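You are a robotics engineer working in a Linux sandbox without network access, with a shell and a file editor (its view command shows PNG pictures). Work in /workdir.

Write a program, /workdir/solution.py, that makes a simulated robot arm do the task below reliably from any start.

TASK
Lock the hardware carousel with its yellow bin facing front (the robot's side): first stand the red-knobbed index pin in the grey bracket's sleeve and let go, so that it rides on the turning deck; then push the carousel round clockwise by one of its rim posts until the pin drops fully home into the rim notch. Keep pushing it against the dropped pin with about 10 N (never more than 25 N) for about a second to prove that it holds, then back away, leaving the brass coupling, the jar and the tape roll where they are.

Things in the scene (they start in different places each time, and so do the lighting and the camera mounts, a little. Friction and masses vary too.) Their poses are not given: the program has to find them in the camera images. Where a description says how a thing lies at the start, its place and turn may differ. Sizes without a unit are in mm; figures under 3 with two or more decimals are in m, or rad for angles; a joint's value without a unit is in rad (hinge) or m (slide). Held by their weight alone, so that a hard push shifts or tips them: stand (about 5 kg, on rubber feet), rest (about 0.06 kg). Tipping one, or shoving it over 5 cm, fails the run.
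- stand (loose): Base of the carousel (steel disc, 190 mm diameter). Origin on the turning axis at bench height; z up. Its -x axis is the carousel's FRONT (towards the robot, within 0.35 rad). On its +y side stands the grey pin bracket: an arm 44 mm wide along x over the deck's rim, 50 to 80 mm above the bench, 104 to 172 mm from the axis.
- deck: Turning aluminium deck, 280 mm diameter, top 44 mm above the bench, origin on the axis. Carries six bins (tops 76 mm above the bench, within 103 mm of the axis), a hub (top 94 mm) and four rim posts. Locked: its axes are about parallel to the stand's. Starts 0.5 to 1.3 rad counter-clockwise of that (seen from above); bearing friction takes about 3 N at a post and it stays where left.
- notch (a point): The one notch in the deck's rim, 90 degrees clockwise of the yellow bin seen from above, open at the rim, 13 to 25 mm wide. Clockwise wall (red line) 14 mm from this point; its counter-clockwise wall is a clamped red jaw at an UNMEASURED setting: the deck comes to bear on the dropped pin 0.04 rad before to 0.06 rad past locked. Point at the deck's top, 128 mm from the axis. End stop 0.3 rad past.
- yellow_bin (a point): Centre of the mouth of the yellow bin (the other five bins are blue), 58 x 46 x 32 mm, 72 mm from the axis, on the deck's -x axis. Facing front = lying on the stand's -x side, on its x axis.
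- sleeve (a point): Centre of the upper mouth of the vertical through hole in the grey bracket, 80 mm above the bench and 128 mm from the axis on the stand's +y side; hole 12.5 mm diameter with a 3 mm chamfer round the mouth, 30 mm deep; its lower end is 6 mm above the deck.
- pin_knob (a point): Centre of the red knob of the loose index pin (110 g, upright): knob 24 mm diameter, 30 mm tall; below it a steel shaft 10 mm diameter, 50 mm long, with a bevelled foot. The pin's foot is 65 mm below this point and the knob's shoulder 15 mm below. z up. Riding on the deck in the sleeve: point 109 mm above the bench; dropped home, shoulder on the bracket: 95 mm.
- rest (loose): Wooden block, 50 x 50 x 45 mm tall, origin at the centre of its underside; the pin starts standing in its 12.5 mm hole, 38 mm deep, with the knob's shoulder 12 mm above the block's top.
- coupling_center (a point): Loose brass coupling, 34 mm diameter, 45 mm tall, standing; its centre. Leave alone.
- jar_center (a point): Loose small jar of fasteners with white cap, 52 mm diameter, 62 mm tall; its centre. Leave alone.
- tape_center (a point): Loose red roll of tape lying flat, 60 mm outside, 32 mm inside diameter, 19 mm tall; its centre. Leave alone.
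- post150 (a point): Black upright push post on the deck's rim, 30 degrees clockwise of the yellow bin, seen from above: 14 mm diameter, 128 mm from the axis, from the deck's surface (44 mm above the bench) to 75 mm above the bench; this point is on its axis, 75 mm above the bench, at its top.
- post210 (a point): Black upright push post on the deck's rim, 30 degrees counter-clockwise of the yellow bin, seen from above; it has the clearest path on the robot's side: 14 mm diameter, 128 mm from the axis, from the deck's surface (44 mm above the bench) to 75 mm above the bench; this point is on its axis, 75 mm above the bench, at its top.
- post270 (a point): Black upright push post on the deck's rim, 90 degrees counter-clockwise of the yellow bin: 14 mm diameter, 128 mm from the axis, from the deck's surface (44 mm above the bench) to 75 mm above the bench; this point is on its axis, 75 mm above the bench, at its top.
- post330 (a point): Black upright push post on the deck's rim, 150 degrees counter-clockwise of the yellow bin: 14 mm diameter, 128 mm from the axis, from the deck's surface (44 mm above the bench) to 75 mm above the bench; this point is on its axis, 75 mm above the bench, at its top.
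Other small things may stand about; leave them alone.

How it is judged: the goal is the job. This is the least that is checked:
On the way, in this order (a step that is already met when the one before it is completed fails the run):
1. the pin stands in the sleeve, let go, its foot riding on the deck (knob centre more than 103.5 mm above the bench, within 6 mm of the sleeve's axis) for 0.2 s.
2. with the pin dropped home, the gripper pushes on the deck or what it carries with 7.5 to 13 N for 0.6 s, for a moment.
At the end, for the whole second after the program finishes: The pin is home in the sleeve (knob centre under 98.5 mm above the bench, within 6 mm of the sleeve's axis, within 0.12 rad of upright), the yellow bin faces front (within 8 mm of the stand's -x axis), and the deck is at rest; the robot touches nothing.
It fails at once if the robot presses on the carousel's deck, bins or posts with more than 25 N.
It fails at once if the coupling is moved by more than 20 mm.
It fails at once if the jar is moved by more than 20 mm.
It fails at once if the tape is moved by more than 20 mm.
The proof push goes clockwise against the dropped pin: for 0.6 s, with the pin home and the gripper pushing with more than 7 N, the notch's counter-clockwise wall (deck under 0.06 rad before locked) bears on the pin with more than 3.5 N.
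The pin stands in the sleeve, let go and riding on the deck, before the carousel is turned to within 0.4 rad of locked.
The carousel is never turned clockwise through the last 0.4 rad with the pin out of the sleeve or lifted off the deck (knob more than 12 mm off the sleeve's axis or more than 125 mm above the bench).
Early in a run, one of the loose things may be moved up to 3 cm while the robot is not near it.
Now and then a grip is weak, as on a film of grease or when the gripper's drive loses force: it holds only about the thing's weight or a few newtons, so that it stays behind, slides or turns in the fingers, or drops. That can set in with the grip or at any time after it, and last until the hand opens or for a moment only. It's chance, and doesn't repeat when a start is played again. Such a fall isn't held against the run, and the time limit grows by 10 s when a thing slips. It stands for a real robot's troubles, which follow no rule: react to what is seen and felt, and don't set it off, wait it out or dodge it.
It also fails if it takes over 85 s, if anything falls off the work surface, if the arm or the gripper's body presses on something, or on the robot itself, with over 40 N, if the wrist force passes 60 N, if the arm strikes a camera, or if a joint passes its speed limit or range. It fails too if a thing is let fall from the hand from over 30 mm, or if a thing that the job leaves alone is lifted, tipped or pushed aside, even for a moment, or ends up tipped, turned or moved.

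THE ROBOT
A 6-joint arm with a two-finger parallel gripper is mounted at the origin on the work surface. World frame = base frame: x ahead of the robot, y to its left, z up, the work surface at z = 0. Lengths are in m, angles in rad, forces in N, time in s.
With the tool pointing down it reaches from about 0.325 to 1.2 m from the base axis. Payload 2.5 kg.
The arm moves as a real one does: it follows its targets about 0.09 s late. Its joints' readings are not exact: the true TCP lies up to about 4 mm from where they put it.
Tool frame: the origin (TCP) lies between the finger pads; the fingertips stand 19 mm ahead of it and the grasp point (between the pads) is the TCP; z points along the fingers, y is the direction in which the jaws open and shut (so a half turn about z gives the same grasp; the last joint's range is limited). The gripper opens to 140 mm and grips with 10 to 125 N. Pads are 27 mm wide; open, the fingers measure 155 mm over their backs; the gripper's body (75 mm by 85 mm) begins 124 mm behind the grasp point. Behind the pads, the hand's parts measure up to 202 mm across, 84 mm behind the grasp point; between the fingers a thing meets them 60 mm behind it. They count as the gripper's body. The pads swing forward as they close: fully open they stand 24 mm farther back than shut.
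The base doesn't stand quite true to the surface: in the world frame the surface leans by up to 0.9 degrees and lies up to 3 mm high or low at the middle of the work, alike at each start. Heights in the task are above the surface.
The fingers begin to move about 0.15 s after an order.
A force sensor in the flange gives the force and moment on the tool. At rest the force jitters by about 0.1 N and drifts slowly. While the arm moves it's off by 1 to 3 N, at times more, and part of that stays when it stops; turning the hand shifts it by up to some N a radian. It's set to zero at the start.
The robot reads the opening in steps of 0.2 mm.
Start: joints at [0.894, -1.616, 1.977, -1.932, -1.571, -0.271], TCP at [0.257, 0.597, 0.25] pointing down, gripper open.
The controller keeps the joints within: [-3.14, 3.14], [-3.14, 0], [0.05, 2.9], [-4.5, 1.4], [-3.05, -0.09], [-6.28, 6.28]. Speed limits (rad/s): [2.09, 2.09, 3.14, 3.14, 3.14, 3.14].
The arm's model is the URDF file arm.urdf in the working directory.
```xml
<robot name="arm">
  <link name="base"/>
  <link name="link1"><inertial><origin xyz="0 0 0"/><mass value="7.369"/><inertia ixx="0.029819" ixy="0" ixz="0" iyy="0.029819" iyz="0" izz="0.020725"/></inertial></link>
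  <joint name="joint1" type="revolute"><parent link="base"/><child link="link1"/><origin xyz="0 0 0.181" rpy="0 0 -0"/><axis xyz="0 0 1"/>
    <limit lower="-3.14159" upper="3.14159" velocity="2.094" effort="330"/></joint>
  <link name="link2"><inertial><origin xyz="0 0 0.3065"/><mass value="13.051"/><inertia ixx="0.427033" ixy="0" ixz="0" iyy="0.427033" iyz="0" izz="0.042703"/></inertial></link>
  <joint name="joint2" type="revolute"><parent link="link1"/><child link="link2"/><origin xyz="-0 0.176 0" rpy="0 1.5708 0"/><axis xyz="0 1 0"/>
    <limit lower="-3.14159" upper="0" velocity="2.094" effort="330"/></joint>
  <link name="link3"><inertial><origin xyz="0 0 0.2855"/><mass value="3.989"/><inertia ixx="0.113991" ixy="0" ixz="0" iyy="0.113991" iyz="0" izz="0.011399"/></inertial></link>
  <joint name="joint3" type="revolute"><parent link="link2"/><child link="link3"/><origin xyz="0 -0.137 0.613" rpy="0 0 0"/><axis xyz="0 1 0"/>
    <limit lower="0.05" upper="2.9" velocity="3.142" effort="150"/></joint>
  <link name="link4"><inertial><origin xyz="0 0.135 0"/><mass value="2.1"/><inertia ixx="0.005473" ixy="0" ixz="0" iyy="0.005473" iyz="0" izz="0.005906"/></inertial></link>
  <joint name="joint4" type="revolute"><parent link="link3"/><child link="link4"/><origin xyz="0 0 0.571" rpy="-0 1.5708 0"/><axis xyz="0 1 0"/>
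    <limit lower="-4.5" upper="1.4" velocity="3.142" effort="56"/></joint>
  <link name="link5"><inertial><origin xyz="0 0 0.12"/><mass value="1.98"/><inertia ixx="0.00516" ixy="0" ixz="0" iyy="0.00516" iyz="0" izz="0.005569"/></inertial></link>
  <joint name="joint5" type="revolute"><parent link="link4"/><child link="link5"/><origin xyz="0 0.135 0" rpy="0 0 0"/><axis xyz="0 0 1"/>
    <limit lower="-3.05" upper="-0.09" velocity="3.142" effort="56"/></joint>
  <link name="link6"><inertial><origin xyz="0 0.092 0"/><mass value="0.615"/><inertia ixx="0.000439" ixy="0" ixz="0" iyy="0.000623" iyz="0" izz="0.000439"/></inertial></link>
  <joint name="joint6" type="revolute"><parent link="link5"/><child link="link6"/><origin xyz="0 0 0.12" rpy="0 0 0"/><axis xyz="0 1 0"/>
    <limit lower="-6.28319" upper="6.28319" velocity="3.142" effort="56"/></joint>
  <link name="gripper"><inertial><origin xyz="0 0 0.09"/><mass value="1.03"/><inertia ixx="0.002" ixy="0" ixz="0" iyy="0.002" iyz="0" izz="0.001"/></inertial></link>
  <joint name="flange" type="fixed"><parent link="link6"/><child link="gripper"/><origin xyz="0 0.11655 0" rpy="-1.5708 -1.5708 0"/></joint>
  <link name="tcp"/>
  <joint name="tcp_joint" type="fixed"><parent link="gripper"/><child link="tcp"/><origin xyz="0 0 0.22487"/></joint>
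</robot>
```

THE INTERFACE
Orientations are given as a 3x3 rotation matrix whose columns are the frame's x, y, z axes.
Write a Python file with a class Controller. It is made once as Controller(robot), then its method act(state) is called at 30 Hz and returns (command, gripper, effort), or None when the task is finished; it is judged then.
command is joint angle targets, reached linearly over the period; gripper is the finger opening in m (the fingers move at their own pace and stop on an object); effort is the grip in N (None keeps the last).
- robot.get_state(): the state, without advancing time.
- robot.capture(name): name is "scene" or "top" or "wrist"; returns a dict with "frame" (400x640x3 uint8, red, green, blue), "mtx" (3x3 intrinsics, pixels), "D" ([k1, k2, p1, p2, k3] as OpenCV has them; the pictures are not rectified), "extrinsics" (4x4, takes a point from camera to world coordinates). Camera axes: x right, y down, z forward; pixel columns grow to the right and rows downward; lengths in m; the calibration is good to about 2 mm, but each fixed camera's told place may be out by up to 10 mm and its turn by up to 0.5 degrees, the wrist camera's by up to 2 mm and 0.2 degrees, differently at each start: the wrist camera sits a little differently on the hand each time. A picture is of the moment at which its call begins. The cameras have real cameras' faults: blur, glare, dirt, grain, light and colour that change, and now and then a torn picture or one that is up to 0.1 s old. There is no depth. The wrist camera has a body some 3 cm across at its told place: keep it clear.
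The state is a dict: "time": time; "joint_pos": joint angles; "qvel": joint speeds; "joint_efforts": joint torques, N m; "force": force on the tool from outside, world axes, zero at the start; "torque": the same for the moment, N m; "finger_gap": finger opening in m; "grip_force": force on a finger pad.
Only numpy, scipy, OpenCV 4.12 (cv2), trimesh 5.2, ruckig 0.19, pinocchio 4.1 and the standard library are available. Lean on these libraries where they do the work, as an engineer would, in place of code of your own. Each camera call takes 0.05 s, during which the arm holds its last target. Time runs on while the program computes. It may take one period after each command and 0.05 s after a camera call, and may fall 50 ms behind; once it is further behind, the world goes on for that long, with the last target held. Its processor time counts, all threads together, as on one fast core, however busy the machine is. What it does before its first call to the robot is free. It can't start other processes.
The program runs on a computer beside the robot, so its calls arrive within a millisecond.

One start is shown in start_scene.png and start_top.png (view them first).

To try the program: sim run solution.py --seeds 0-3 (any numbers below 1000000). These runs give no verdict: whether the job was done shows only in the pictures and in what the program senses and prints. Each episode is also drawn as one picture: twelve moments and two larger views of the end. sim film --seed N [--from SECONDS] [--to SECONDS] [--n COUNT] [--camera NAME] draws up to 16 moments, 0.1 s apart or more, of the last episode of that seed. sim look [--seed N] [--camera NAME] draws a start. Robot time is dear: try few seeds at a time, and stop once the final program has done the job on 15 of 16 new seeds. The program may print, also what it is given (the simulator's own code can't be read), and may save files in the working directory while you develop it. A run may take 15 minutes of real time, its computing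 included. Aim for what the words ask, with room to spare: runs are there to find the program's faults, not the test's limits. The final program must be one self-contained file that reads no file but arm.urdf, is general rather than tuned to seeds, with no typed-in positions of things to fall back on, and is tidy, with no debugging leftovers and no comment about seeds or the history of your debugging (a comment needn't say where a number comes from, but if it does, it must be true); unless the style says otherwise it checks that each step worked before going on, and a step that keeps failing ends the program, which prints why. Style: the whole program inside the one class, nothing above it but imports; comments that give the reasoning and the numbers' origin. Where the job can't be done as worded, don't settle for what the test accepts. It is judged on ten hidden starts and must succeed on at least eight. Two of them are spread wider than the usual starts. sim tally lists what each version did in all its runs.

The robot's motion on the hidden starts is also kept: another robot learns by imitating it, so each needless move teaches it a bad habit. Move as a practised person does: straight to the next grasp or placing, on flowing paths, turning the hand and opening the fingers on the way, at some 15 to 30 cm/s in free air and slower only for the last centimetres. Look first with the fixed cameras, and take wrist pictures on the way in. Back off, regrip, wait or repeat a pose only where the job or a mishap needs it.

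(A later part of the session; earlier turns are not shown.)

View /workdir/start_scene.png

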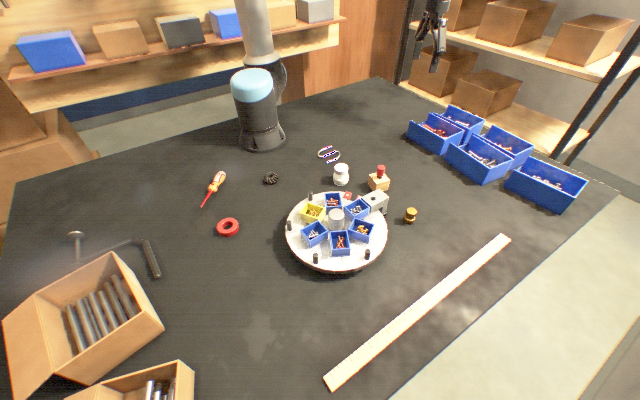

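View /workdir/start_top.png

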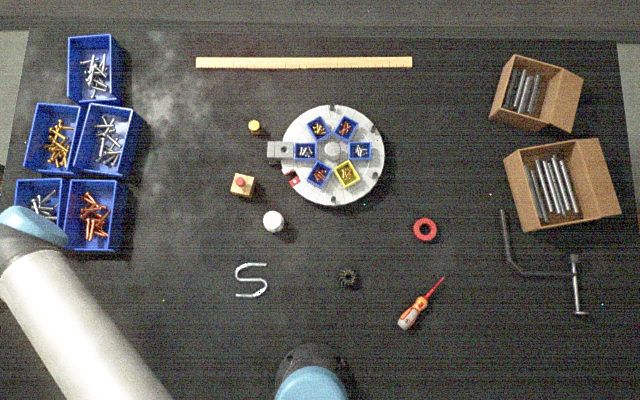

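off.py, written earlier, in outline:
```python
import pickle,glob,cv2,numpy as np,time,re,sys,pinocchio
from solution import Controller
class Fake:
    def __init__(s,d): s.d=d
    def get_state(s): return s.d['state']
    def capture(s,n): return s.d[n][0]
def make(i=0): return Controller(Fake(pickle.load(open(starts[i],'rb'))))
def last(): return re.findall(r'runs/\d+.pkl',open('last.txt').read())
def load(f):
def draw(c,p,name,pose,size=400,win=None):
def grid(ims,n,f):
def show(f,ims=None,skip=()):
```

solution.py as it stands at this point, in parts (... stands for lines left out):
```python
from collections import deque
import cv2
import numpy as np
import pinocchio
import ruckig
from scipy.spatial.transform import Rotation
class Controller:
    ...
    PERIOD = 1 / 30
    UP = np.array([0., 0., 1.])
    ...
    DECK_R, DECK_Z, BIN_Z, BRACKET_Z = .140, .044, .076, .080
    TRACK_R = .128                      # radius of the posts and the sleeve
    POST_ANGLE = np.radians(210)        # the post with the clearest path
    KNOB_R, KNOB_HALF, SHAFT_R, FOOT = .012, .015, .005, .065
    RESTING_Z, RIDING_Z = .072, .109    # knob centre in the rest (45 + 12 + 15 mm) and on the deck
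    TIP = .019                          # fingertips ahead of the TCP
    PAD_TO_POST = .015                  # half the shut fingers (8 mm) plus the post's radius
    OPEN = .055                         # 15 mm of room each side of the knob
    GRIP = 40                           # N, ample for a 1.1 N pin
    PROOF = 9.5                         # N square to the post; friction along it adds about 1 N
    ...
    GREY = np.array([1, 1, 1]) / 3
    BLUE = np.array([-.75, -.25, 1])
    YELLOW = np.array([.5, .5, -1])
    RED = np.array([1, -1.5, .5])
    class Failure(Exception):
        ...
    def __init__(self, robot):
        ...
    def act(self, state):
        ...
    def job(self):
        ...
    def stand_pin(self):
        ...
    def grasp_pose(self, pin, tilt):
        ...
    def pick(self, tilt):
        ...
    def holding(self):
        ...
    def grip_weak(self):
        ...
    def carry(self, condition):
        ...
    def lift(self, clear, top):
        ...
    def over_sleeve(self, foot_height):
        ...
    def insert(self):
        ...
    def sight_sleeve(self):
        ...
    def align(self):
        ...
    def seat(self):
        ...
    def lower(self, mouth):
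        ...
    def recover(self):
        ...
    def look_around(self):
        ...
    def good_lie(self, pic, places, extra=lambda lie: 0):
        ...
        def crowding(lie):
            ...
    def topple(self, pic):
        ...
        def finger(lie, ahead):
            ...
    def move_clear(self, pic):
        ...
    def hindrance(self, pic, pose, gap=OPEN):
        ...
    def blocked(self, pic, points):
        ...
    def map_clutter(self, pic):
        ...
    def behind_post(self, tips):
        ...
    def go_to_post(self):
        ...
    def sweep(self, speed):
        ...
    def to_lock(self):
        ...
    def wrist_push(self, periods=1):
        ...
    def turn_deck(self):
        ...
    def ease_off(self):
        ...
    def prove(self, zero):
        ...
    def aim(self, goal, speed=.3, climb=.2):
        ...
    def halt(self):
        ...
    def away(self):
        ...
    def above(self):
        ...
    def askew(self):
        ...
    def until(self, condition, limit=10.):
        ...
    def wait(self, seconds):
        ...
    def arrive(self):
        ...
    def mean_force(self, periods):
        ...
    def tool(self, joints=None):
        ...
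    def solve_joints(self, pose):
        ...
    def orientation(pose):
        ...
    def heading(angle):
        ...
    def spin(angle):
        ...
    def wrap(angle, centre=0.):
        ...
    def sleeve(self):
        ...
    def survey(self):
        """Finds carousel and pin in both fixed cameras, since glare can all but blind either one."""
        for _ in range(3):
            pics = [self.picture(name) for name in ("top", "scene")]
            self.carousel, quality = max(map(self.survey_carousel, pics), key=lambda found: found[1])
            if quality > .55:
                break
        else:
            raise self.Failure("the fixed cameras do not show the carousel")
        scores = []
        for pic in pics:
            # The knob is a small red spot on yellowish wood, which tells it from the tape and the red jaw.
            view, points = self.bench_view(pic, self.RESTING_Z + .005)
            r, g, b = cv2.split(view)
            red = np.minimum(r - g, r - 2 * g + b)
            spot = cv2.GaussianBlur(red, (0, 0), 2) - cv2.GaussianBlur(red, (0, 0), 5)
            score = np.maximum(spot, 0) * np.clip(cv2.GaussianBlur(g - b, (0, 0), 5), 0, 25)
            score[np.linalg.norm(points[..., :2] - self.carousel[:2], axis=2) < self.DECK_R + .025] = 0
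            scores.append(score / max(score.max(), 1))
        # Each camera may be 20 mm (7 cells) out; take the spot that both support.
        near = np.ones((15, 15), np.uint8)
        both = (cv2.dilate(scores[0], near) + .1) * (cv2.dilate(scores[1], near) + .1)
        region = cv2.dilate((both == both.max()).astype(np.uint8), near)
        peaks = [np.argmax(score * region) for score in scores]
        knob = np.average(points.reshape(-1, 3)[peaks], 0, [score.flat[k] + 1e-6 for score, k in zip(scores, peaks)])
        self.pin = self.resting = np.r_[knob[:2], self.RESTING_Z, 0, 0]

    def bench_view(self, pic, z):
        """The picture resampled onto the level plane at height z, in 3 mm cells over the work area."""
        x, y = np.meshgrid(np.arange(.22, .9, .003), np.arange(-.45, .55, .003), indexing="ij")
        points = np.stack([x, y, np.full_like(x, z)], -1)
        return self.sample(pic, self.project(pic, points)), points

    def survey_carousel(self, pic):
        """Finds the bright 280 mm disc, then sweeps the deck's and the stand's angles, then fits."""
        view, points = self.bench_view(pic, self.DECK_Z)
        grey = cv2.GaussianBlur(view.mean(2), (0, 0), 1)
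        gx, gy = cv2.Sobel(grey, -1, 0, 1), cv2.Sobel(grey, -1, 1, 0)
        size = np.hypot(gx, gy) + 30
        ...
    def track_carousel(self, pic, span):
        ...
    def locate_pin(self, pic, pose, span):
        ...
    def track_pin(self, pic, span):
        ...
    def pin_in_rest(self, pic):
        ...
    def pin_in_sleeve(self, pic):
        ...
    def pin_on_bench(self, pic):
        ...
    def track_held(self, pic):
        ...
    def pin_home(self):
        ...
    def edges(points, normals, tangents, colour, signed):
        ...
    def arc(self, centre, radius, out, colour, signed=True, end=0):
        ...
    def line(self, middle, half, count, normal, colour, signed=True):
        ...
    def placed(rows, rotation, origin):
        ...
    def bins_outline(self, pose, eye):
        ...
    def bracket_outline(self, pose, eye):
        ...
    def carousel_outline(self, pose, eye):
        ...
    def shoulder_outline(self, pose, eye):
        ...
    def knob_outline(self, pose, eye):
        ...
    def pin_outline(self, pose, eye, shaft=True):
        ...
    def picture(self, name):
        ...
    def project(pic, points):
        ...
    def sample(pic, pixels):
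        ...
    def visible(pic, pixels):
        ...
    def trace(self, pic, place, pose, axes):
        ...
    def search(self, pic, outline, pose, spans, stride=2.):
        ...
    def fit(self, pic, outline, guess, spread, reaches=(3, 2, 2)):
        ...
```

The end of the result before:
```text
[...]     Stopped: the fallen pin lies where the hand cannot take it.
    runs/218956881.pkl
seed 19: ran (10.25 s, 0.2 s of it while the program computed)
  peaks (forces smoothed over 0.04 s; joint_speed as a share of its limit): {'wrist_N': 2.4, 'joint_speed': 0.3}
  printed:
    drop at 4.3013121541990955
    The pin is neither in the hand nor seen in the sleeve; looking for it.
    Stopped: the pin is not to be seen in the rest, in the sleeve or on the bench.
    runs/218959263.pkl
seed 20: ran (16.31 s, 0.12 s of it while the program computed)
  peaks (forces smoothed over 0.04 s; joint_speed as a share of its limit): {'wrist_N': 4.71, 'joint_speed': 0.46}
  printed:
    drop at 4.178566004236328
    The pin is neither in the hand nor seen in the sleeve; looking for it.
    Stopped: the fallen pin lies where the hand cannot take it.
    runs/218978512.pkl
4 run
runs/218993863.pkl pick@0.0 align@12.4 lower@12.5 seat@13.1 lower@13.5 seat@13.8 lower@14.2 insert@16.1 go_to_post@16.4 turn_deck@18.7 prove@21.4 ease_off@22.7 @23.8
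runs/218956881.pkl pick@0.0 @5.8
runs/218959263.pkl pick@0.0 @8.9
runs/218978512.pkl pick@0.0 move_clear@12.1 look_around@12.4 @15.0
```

```bash
cd /workdir; sed -i "s/if g.gi_code.co_name not in('until','wait')/if g.gi_code.co_name not in('until','wait','arrive')/" harness.txt; cat > pics.py <<'E'
from off import *
ims=[]
for k in sys.argv[2:]:
    f=last()[int(k)];L,P,F=load(f);show(f,None,('survey_carousel','pin_home'))
    for p in P:
        if p['name']=='wrist' and re.search(sys.argv[1],p['by']):
            im=p['frame'][...,::-1].copy();c=make()
            for i,n,g,r,q,by in F:
                if P[i] is p and q>.35:
                    for u in c.project(p,getattr(c,n)(r,p['extrinsics'][:3,3])(r)[:,:3]): cv2.circle(im,tuple(u.round().astype(int)),0,(0,255,0),-1)
            cv2.putText(im,f"{k} {p['t']:.1f} {p['by']}",(3,14),0,.5,(0,255,255));ims.append(im)
grid(ims,3,'a.png')
E
python pics.py 'look' 1 2 3; cp a.png b.png; python pics.py '.' 0; ls -t pics | head -4
```

View /workdir/b.png

View /workdir/a.png

```text
 1.73 wrist locate_pin       knob_out [0.4919 0.3573 0.072  0.     0.    ] q=0.72 
 2.15 wrist locate_pin       knob_out [0.4917 0.3573 0.072  0.     0.    ] q=0.74 
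 2.93 wrist locate_pin       knob_out [0.4912 0.3571 0.072  0.     0.    ] q=0.76 
 4.92 wrist locate_pin       knob_out [0.6457 0.1234 0.109  0.     0.    ] q=0.03 
 4.92 wrist locate_pin       knob_out [0.4762 0.3421 0.072  0.     0.    ] q=0.00 
 5.83 wrist track_carousel   carousel [ 0.6042  0.0371  0.0027  0.9907 -0.2893] q=0.88 
 5.83 wrist locate_pin       knob_out [0.6453 0.1583 0.1117 0.     0.    ] q=0.00 
 5.83 wrist locate_pin       knob_out [0.5    0.3589 0.072  0.     0.    ] q=0.00 
 5.83 wrist pin_on_bench     pin_outl [0.6048 0.2049 0.0147 5.3721 1.5708] q=0.86 
 2.18 wrist locate_pin       knob_out [0.6075 0.2718 0.072  0.     0.    ] q=0.79 
 2.57 wrist locate_pin       knob_out [0.6075 0.2717 0.072  0.     0.    ] q=0.79 
 3.35 wrist locate_pin       knob_out [0.607  0.2719 0.072  0.     0.    ] q=0.76 
 5.10 wrist locate_pin       knob_out [0.592  0.1468 0.109  0.     0.    ] q=0.00 
 5.10 wrist locate_pin       knob_out [0.5993 0.2602 0.072  0.     0.    ] q=0.00 
 6.05 wrist track_carousel   carousel [ 0.581   0.0414  0.0006  0.4458 -0.3051] q=0.85 
 6.05 wrist locate_pin       knob_out [0.621  0.1668 0.1096 0.     0.    ] q=0.00 
 6.05 wrist locate_pin       knob_out [0.6067 0.2761 0.072  0.     0.    ] q=0.00 
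 6.05 wrist pin_on_bench     pin_outl [0.3934 0.1038 0.0126 2.9804 1.5708] q=0.29 
 7.20 wrist track_carousel   carousel [ 0.5814  0.0416  0.0024  0.4448 -0.3051] q=0.66 
 7.20 wrist locate_pin       knob_out [0.6139 0.1577 0.1114 0.     0.    ] q=0.00 
 7.20 wrist locate_pin       knob_out [0.592  0.2569 0.072  0.     0.    ] q=0.00 
 7.20 wrist pin_on_bench     pin_outl [ 0.2091 -0.2946  0.0144  0.      1.5708] q=0.00 
 8.90 wrist track_carousel   carousel [ 0.581   0.042   0.0009  0.4462 -0.3099] q=0.78 
 8.90 wrist locate_pin       knob_out [0.6211 0.1654 0.1099 0.     0.    ] q=0.00 
 8.90 wrist locate_pin       knob_out [0.61   0.2696 0.072  0.     0.    ] q=0.00 
 8.90 wrist pin_on_bench     pin_outl [0.4129 0.0927 0.0129 3.9906 1.5708] q=0.37 
 1.79 wrist locate_pin       knob_out [0.4975 0.3479 0.072  0.     0.    ] q=0.90 
 2.24 wrist locate_pin       knob_out [0.4975 0.3477 0.072  0.     0.    ] q=0.87 
 3.02 wrist locate_pin       knob_out [0.4969 0.3471 0.072  0.     0.    ] q=0.73 
 5.31 wrist locate_pin       knob_out [0.5938 0.0721 0.109  0.     0.    ] q=0.00 
 5.31 wrist locate_pin       knob_out [0.4973 0.3425 0.072  0.     0.    ] q=0.03 
 6.22 wrist track_carousel   carousel [ 0.5982 -0.0782  0.0015  0.8521  0.0218] q=0.93 
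 6.22 wrist locate_pin       knob_out [0.5909 0.0527 0.1105 0.     0.    ] q=0.00 
 6.22 wrist locate_pin       knob_out [0.498  0.3413 0.072  0.     0.    ] q=0.00 
 6.22 wrist pin_on_bench     pin_outl [0.6351 0.1421 0.0135 5.224  1.5708] q=0.83 
 7.81 wrist locate_pin       pin_outl [0.6364 0.142  0.0135 5.2304 1.5708] q=0.85 
 8.69 wrist locate_pin       pin_outl [0.636  0.1423 0.0135 5.2341 1.5708] q=0.80 
 9.47 wrist locate_pin       pin_outl [0.6354 0.143  0.0135 5.2396 1.5708] q=0.86 
14.96 wrist track_carousel   carousel [ 0.5985 -0.0783  0.0008  0.8496  0.0229] q=0.95 
14.96 wrist locate_pin       knob_out [0.5986 0.0481 0.1098 0.     0.    ] q=0.00 
14.96 wrist locate_pin       knob_out [0.5005 0.3447 0.072  0.     0.    ] q=0.09 
14.96 wrist pin_on_bench     pin_outl [0.6679 0.1647 0.0128 5.2139 1.5708] q=0.80 
 1.77 wrist locate_pin       knob_out [0.4372 0.3089 0.072  0.     0.    ] q=0.85 
 2.06 wrist locate_pin       knob_out [0.4369 0.3092 0.072  0.     0.    ] q=0.85 
 2.84 wrist locate_pin       knob_out [0.4364 0.3089 0.072  0.     0.    ] q=0.85 
 4.72 wrist locate_pin       knob_out [0.5972 0.0387 0.109  0.     0.    ] q=0.00 
 4.72 wrist locate_pin       knob_out [0.4368 0.3088 0.072  0.     0.    ] q=0.28 
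 5.64 wrist track_carousel   carousel [ 0.592  -0.1103  0.0052  0.5905 -0.0835] q=0.86 
 5.64 wrist locate_pin       knob_out [0.6025 0.022  0.1142 0.     0.    ] q=0.00 
 5.64 wrist locate_pin       knob_out [0.4364 0.3028 0.072  0.     0.    ] q=0.15 
 5.64 wrist pin_on_bench     pin_outl [0.4965 0.199  0.0172 5.233  1.5708] q=0.73 
 7.29 wrist locate_pin       pin_outl [0.495  0.2004 0.0172 5.1953 1.5708] q=0.78 
 8.41 wrist locate_pin       pin_outl [0.4955 0.1994 0.0172 5.1688 1.5708] q=0.95 
 9.26 wrist locate_pin       pin_outl [0.4951 0.1993 0.0172 5.1725 1.5708] q=0.97 
11.97 wrist track_held       pin_outl [ 0.5945  0.0317  0.1699  1.5133 -0.1529] q=0.91 [-10.695    0.3775  10.7818]
11.97 wrist track_carousel   carousel [ 0.591  -0.1072  0.0022  0.5825 -0.0885] q=0.61 
12.49 wrist track_held       pin_outl [0.6021 0.0186 0.1595 1.4823 0.0081] q=0.74 [-11.6749   0.766   11.9644]
12.49 wrist track_carousel   carousel [ 0.5907 -0.1087  0.0011  0.6151 -0.0903] q=0.54 
16.07 wrist track_held       pin_outl [ 0.6021  0.0192  0.1102  1.4805 -0.    ] q=0.52 [-12.1002   0.4971  12.4723]
16.36 wrist locate_pin       knob_out [0.6018 0.0172 0.1101 0.     0.    ] q=0.89 
18.21 wrist track_carousel   carousel [ 0.5916 -0.1111  0.0022  0.583  -0.0903] q=0.76 
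film_42_20.png
film_42_19.png
film_42_18.png
film_42_17.png
```

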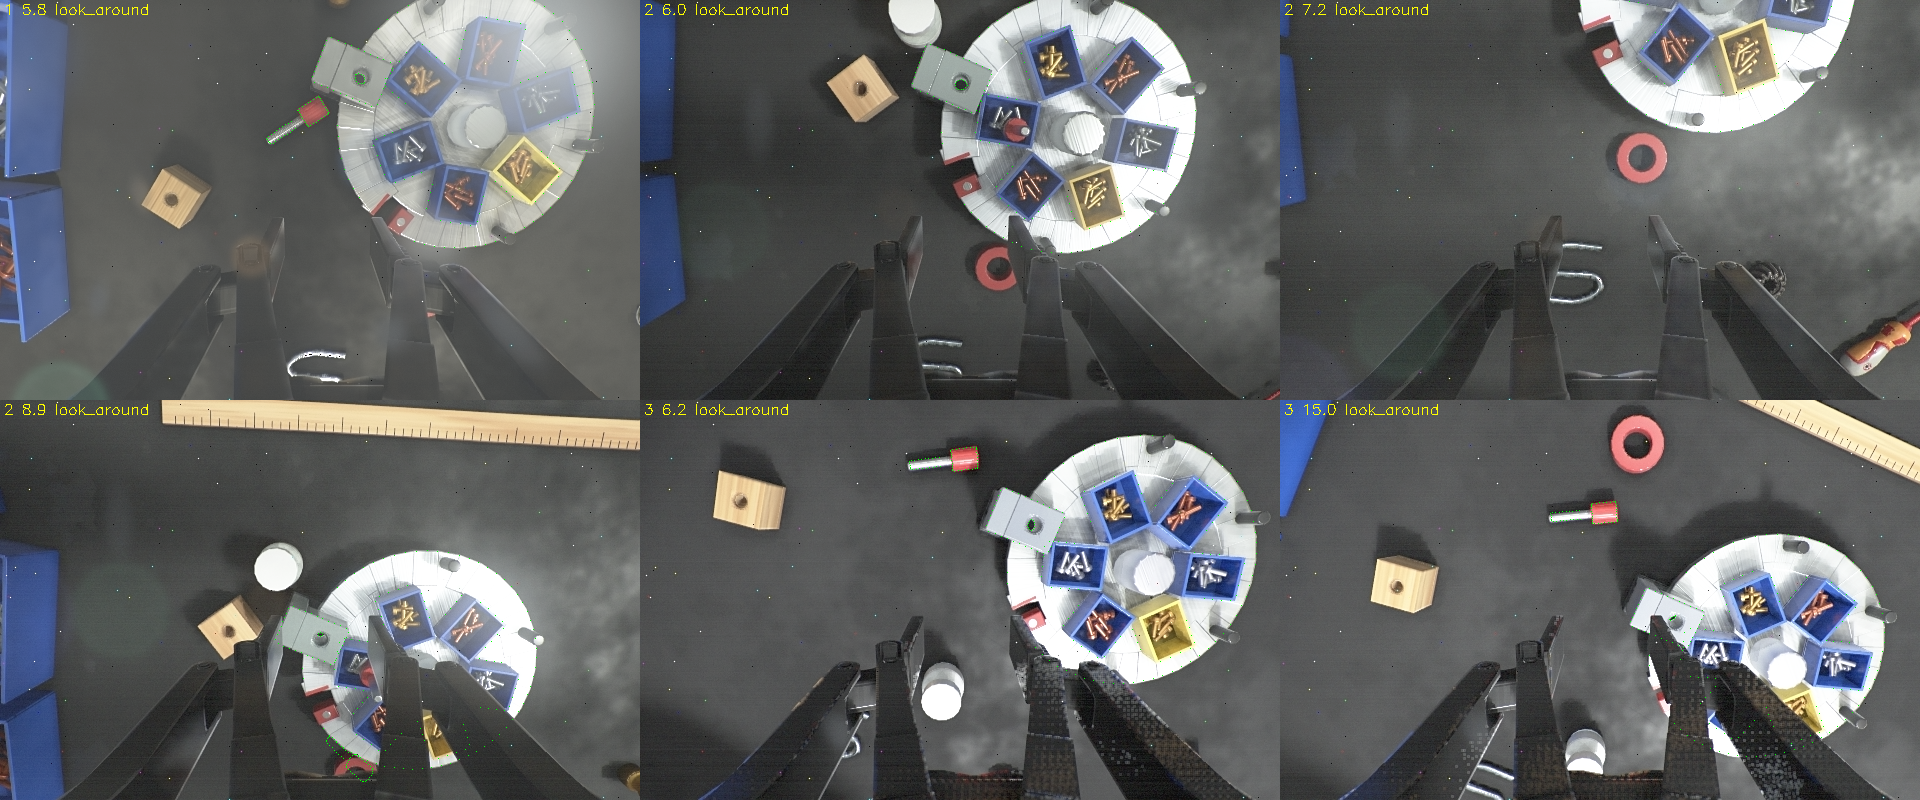

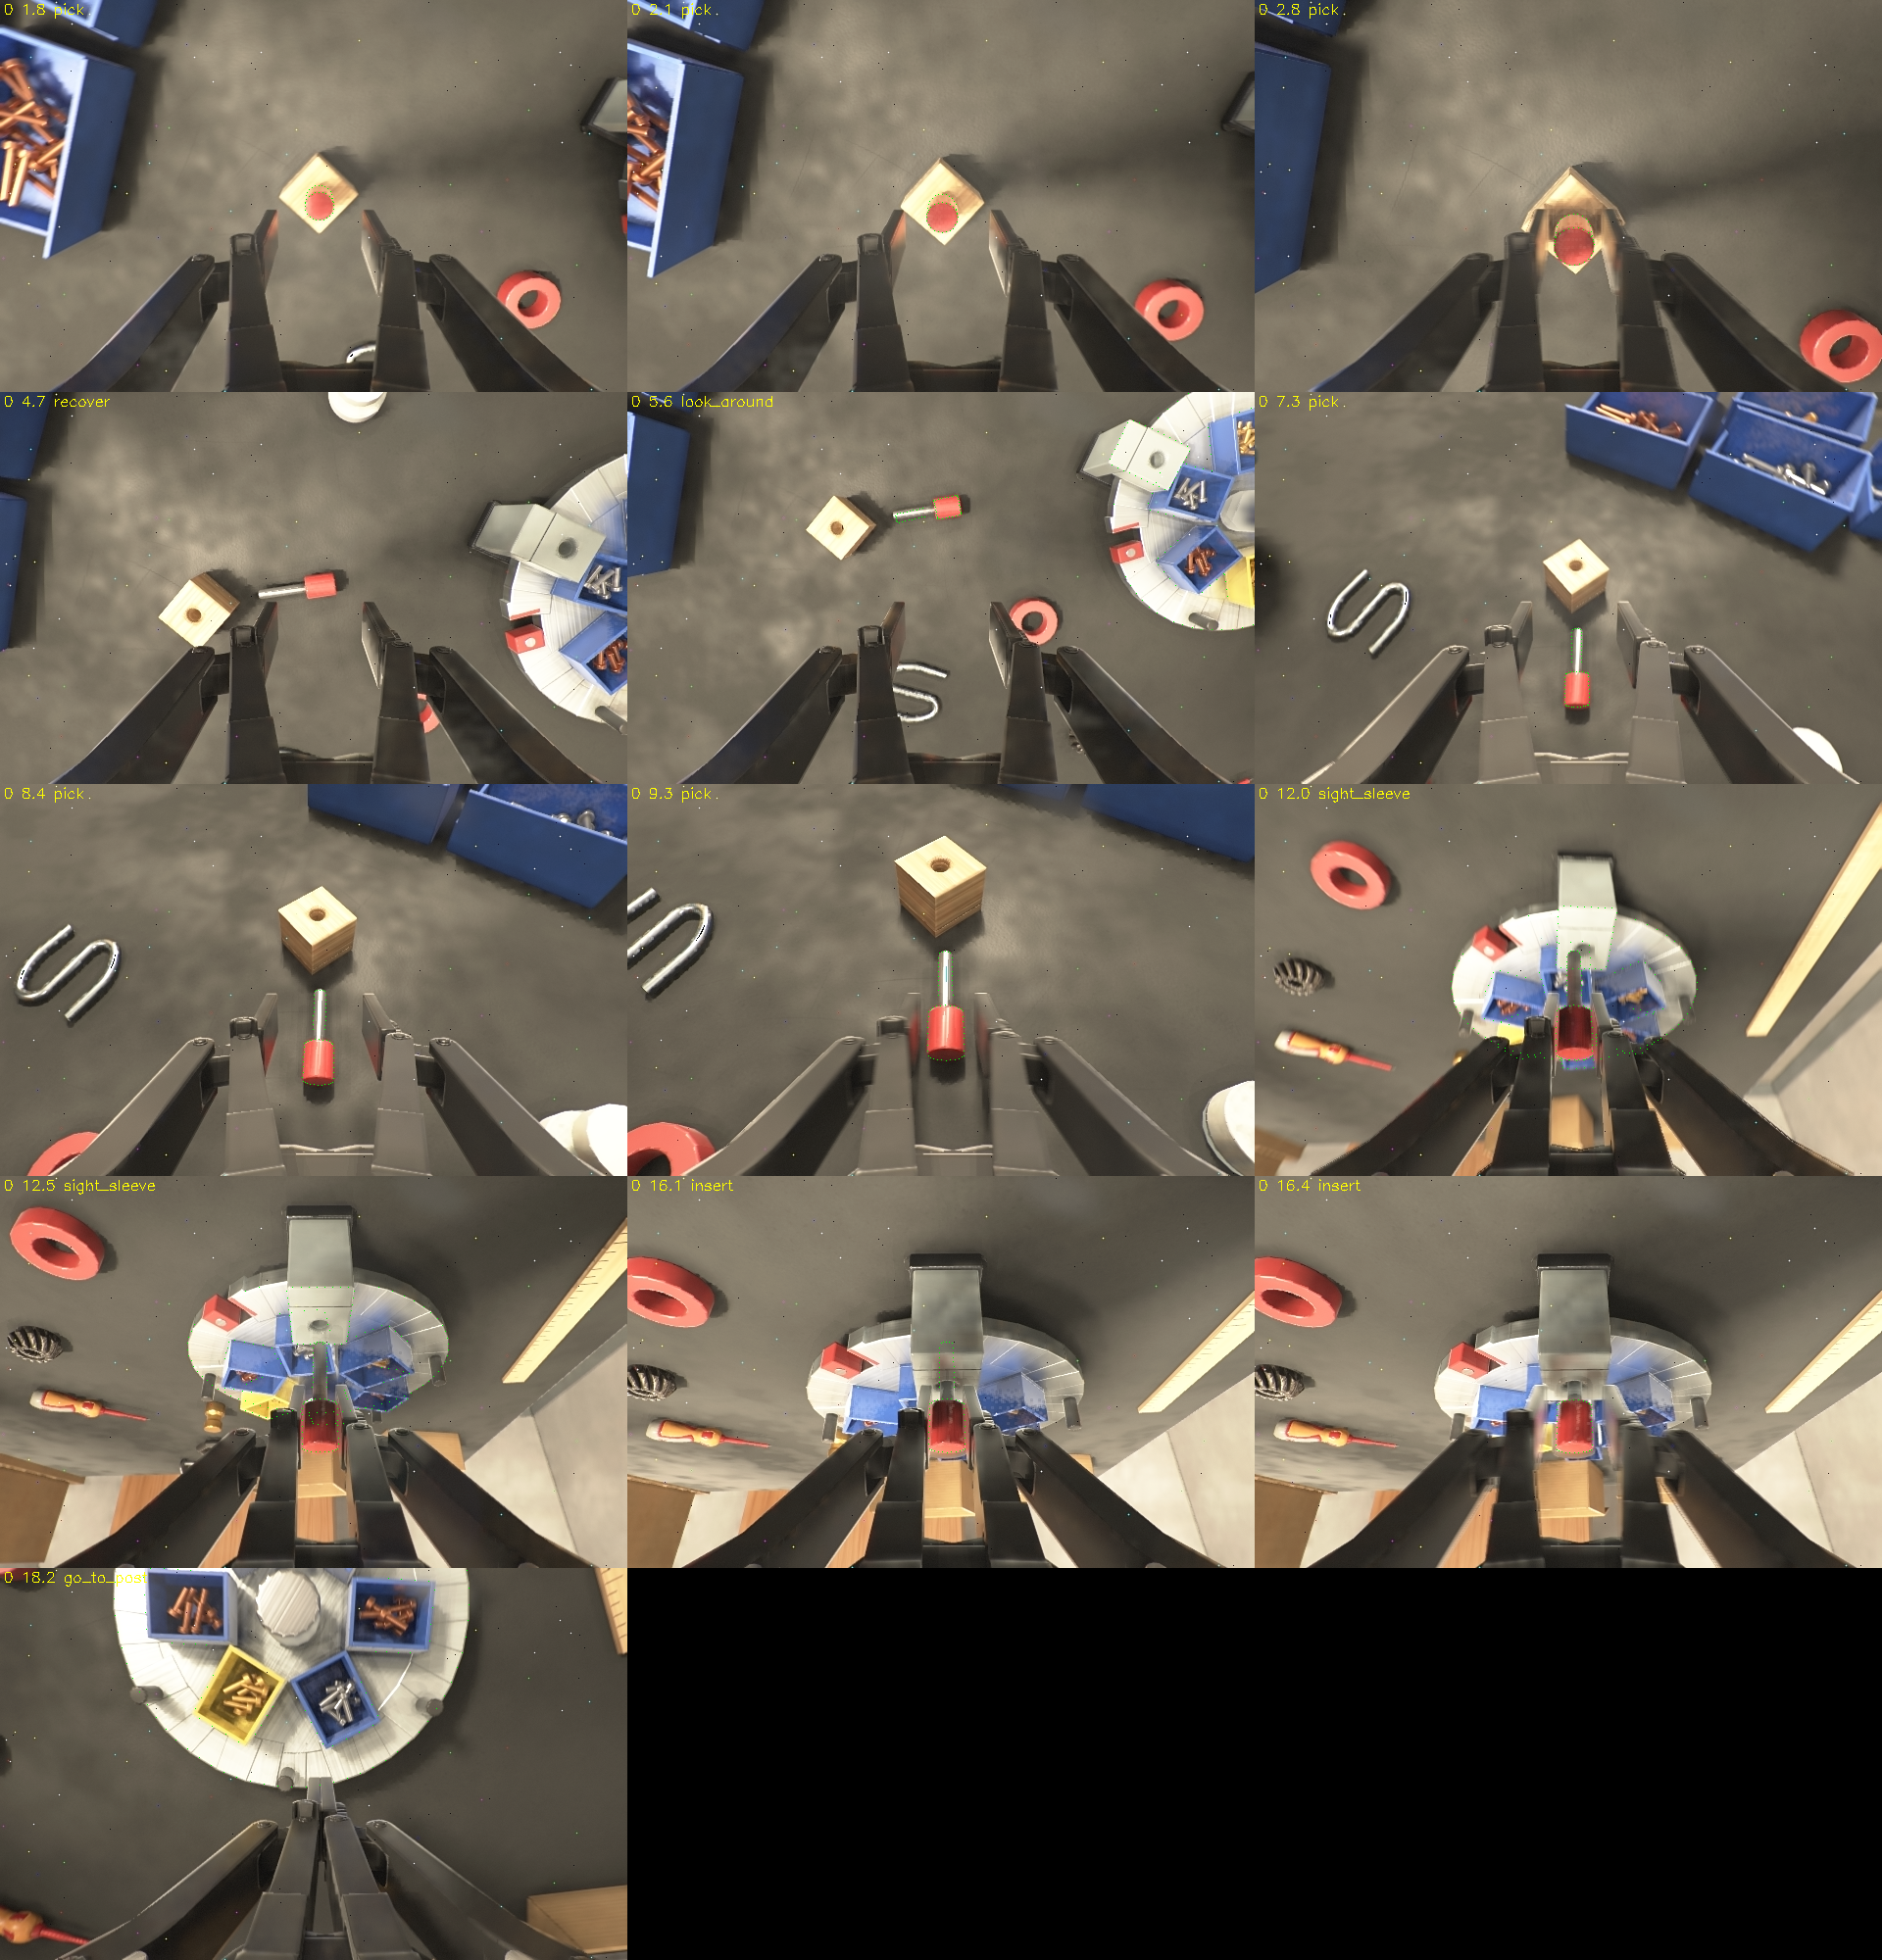

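```bash
cd /workdir; cp last.txt drop2.txt; cat > t3.py <<'E'
from off import *
c=make();ims=[]
for f in last():
    L,P,F=load(f)
    for i,n,g,r,q,by in F:
        if by=='track_carousel' and q>.4: c.carousel=r
        if by=='pin_on_bench' and q>.55:
            p=P[i];c.pin=r;c.map_clutter(p);im=p['frame'][...,::-1].copy();im[p['clutter']>0,2]=255;im[p['clutter']>0,1]=0
            if r[4]<2:
              print(f,p['t'],[[int(c.hindrance(p,c.grasp_pose(c.pin,t),g)) for t in np.radians([45,35,27,0])] for g in(.055,.04)])
              pts=[];ob=c.blocked;c.blocked=lambda a,b:pts.append(b);c.hindrance(p,c.grasp_pose(c.pin,0));del c.blocked
              for x in pts[0]:
                if c.blocked(p,x[None]): cv2.circle(im,tuple(c.project(p,x).astype(int)),2,(0,255,0),-1);print(x)
            ims.append(im)
grid(ims,2,'a.png')
E
python t3.py
```

View /workdir/a.png

```text
runs/218993863.pkl 5.6417 [[0, 0, 0, 0], [0, 0, 0, 0]]
runs/218956881.pkl 5.8333 [[102, 80, 62, 29], [105, 84, 62, 29]]
[0.5842 0.1686 0.0457]
[0.5842 0.1686 0.036 ]
[0.5842 0.1686 0.0262]
[0.5842 0.1686 0.0165]
[0.5842 0.1686 0.0067]
[0.5943 0.1765 0.0457]
[0.5943 0.1765 0.036 ]
[0.5943 0.1765 0.0262]
[0.5943 0.1765 0.0165]
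[0.5943 0.1765 0.0067]
[0.6247 0.2001 0.0457]
[0.6247 0.2001 0.036 ]
[0.6247 0.2001 0.0262]
[0.6247 0.2001 0.0165]
[0.6247 0.2001 0.0067]
[0.6349 0.2079 0.0457]
[0.6349 0.2079 0.036 ]
[0.6349 0.2079 0.0262]
[0.6349 0.2079 0.0165]
[0.6349 0.2079 0.0067]
[0.6252 0.1979 0.0857]
[0.6252 0.1979 0.0707]
[0.6252 0.1979 0.0557]
[0.6346 0.2052 0.0857]
[0.6346 0.2052 0.0707]
[0.6346 0.2052 0.0557]
[0.644  0.2125 0.0857]
[0.644  0.2125 0.0707]
[0.644  0.2125 0.0557]
runs/218978512.pkl 6.225 [[15, 14, 10, 0], [8, 8, 6, 0]]
runs/218978512.pkl 14.9583 [[6, 4, 2, 1], [3, 4, 2, 0]]
[0.7182 0.1718 0.0538]
```

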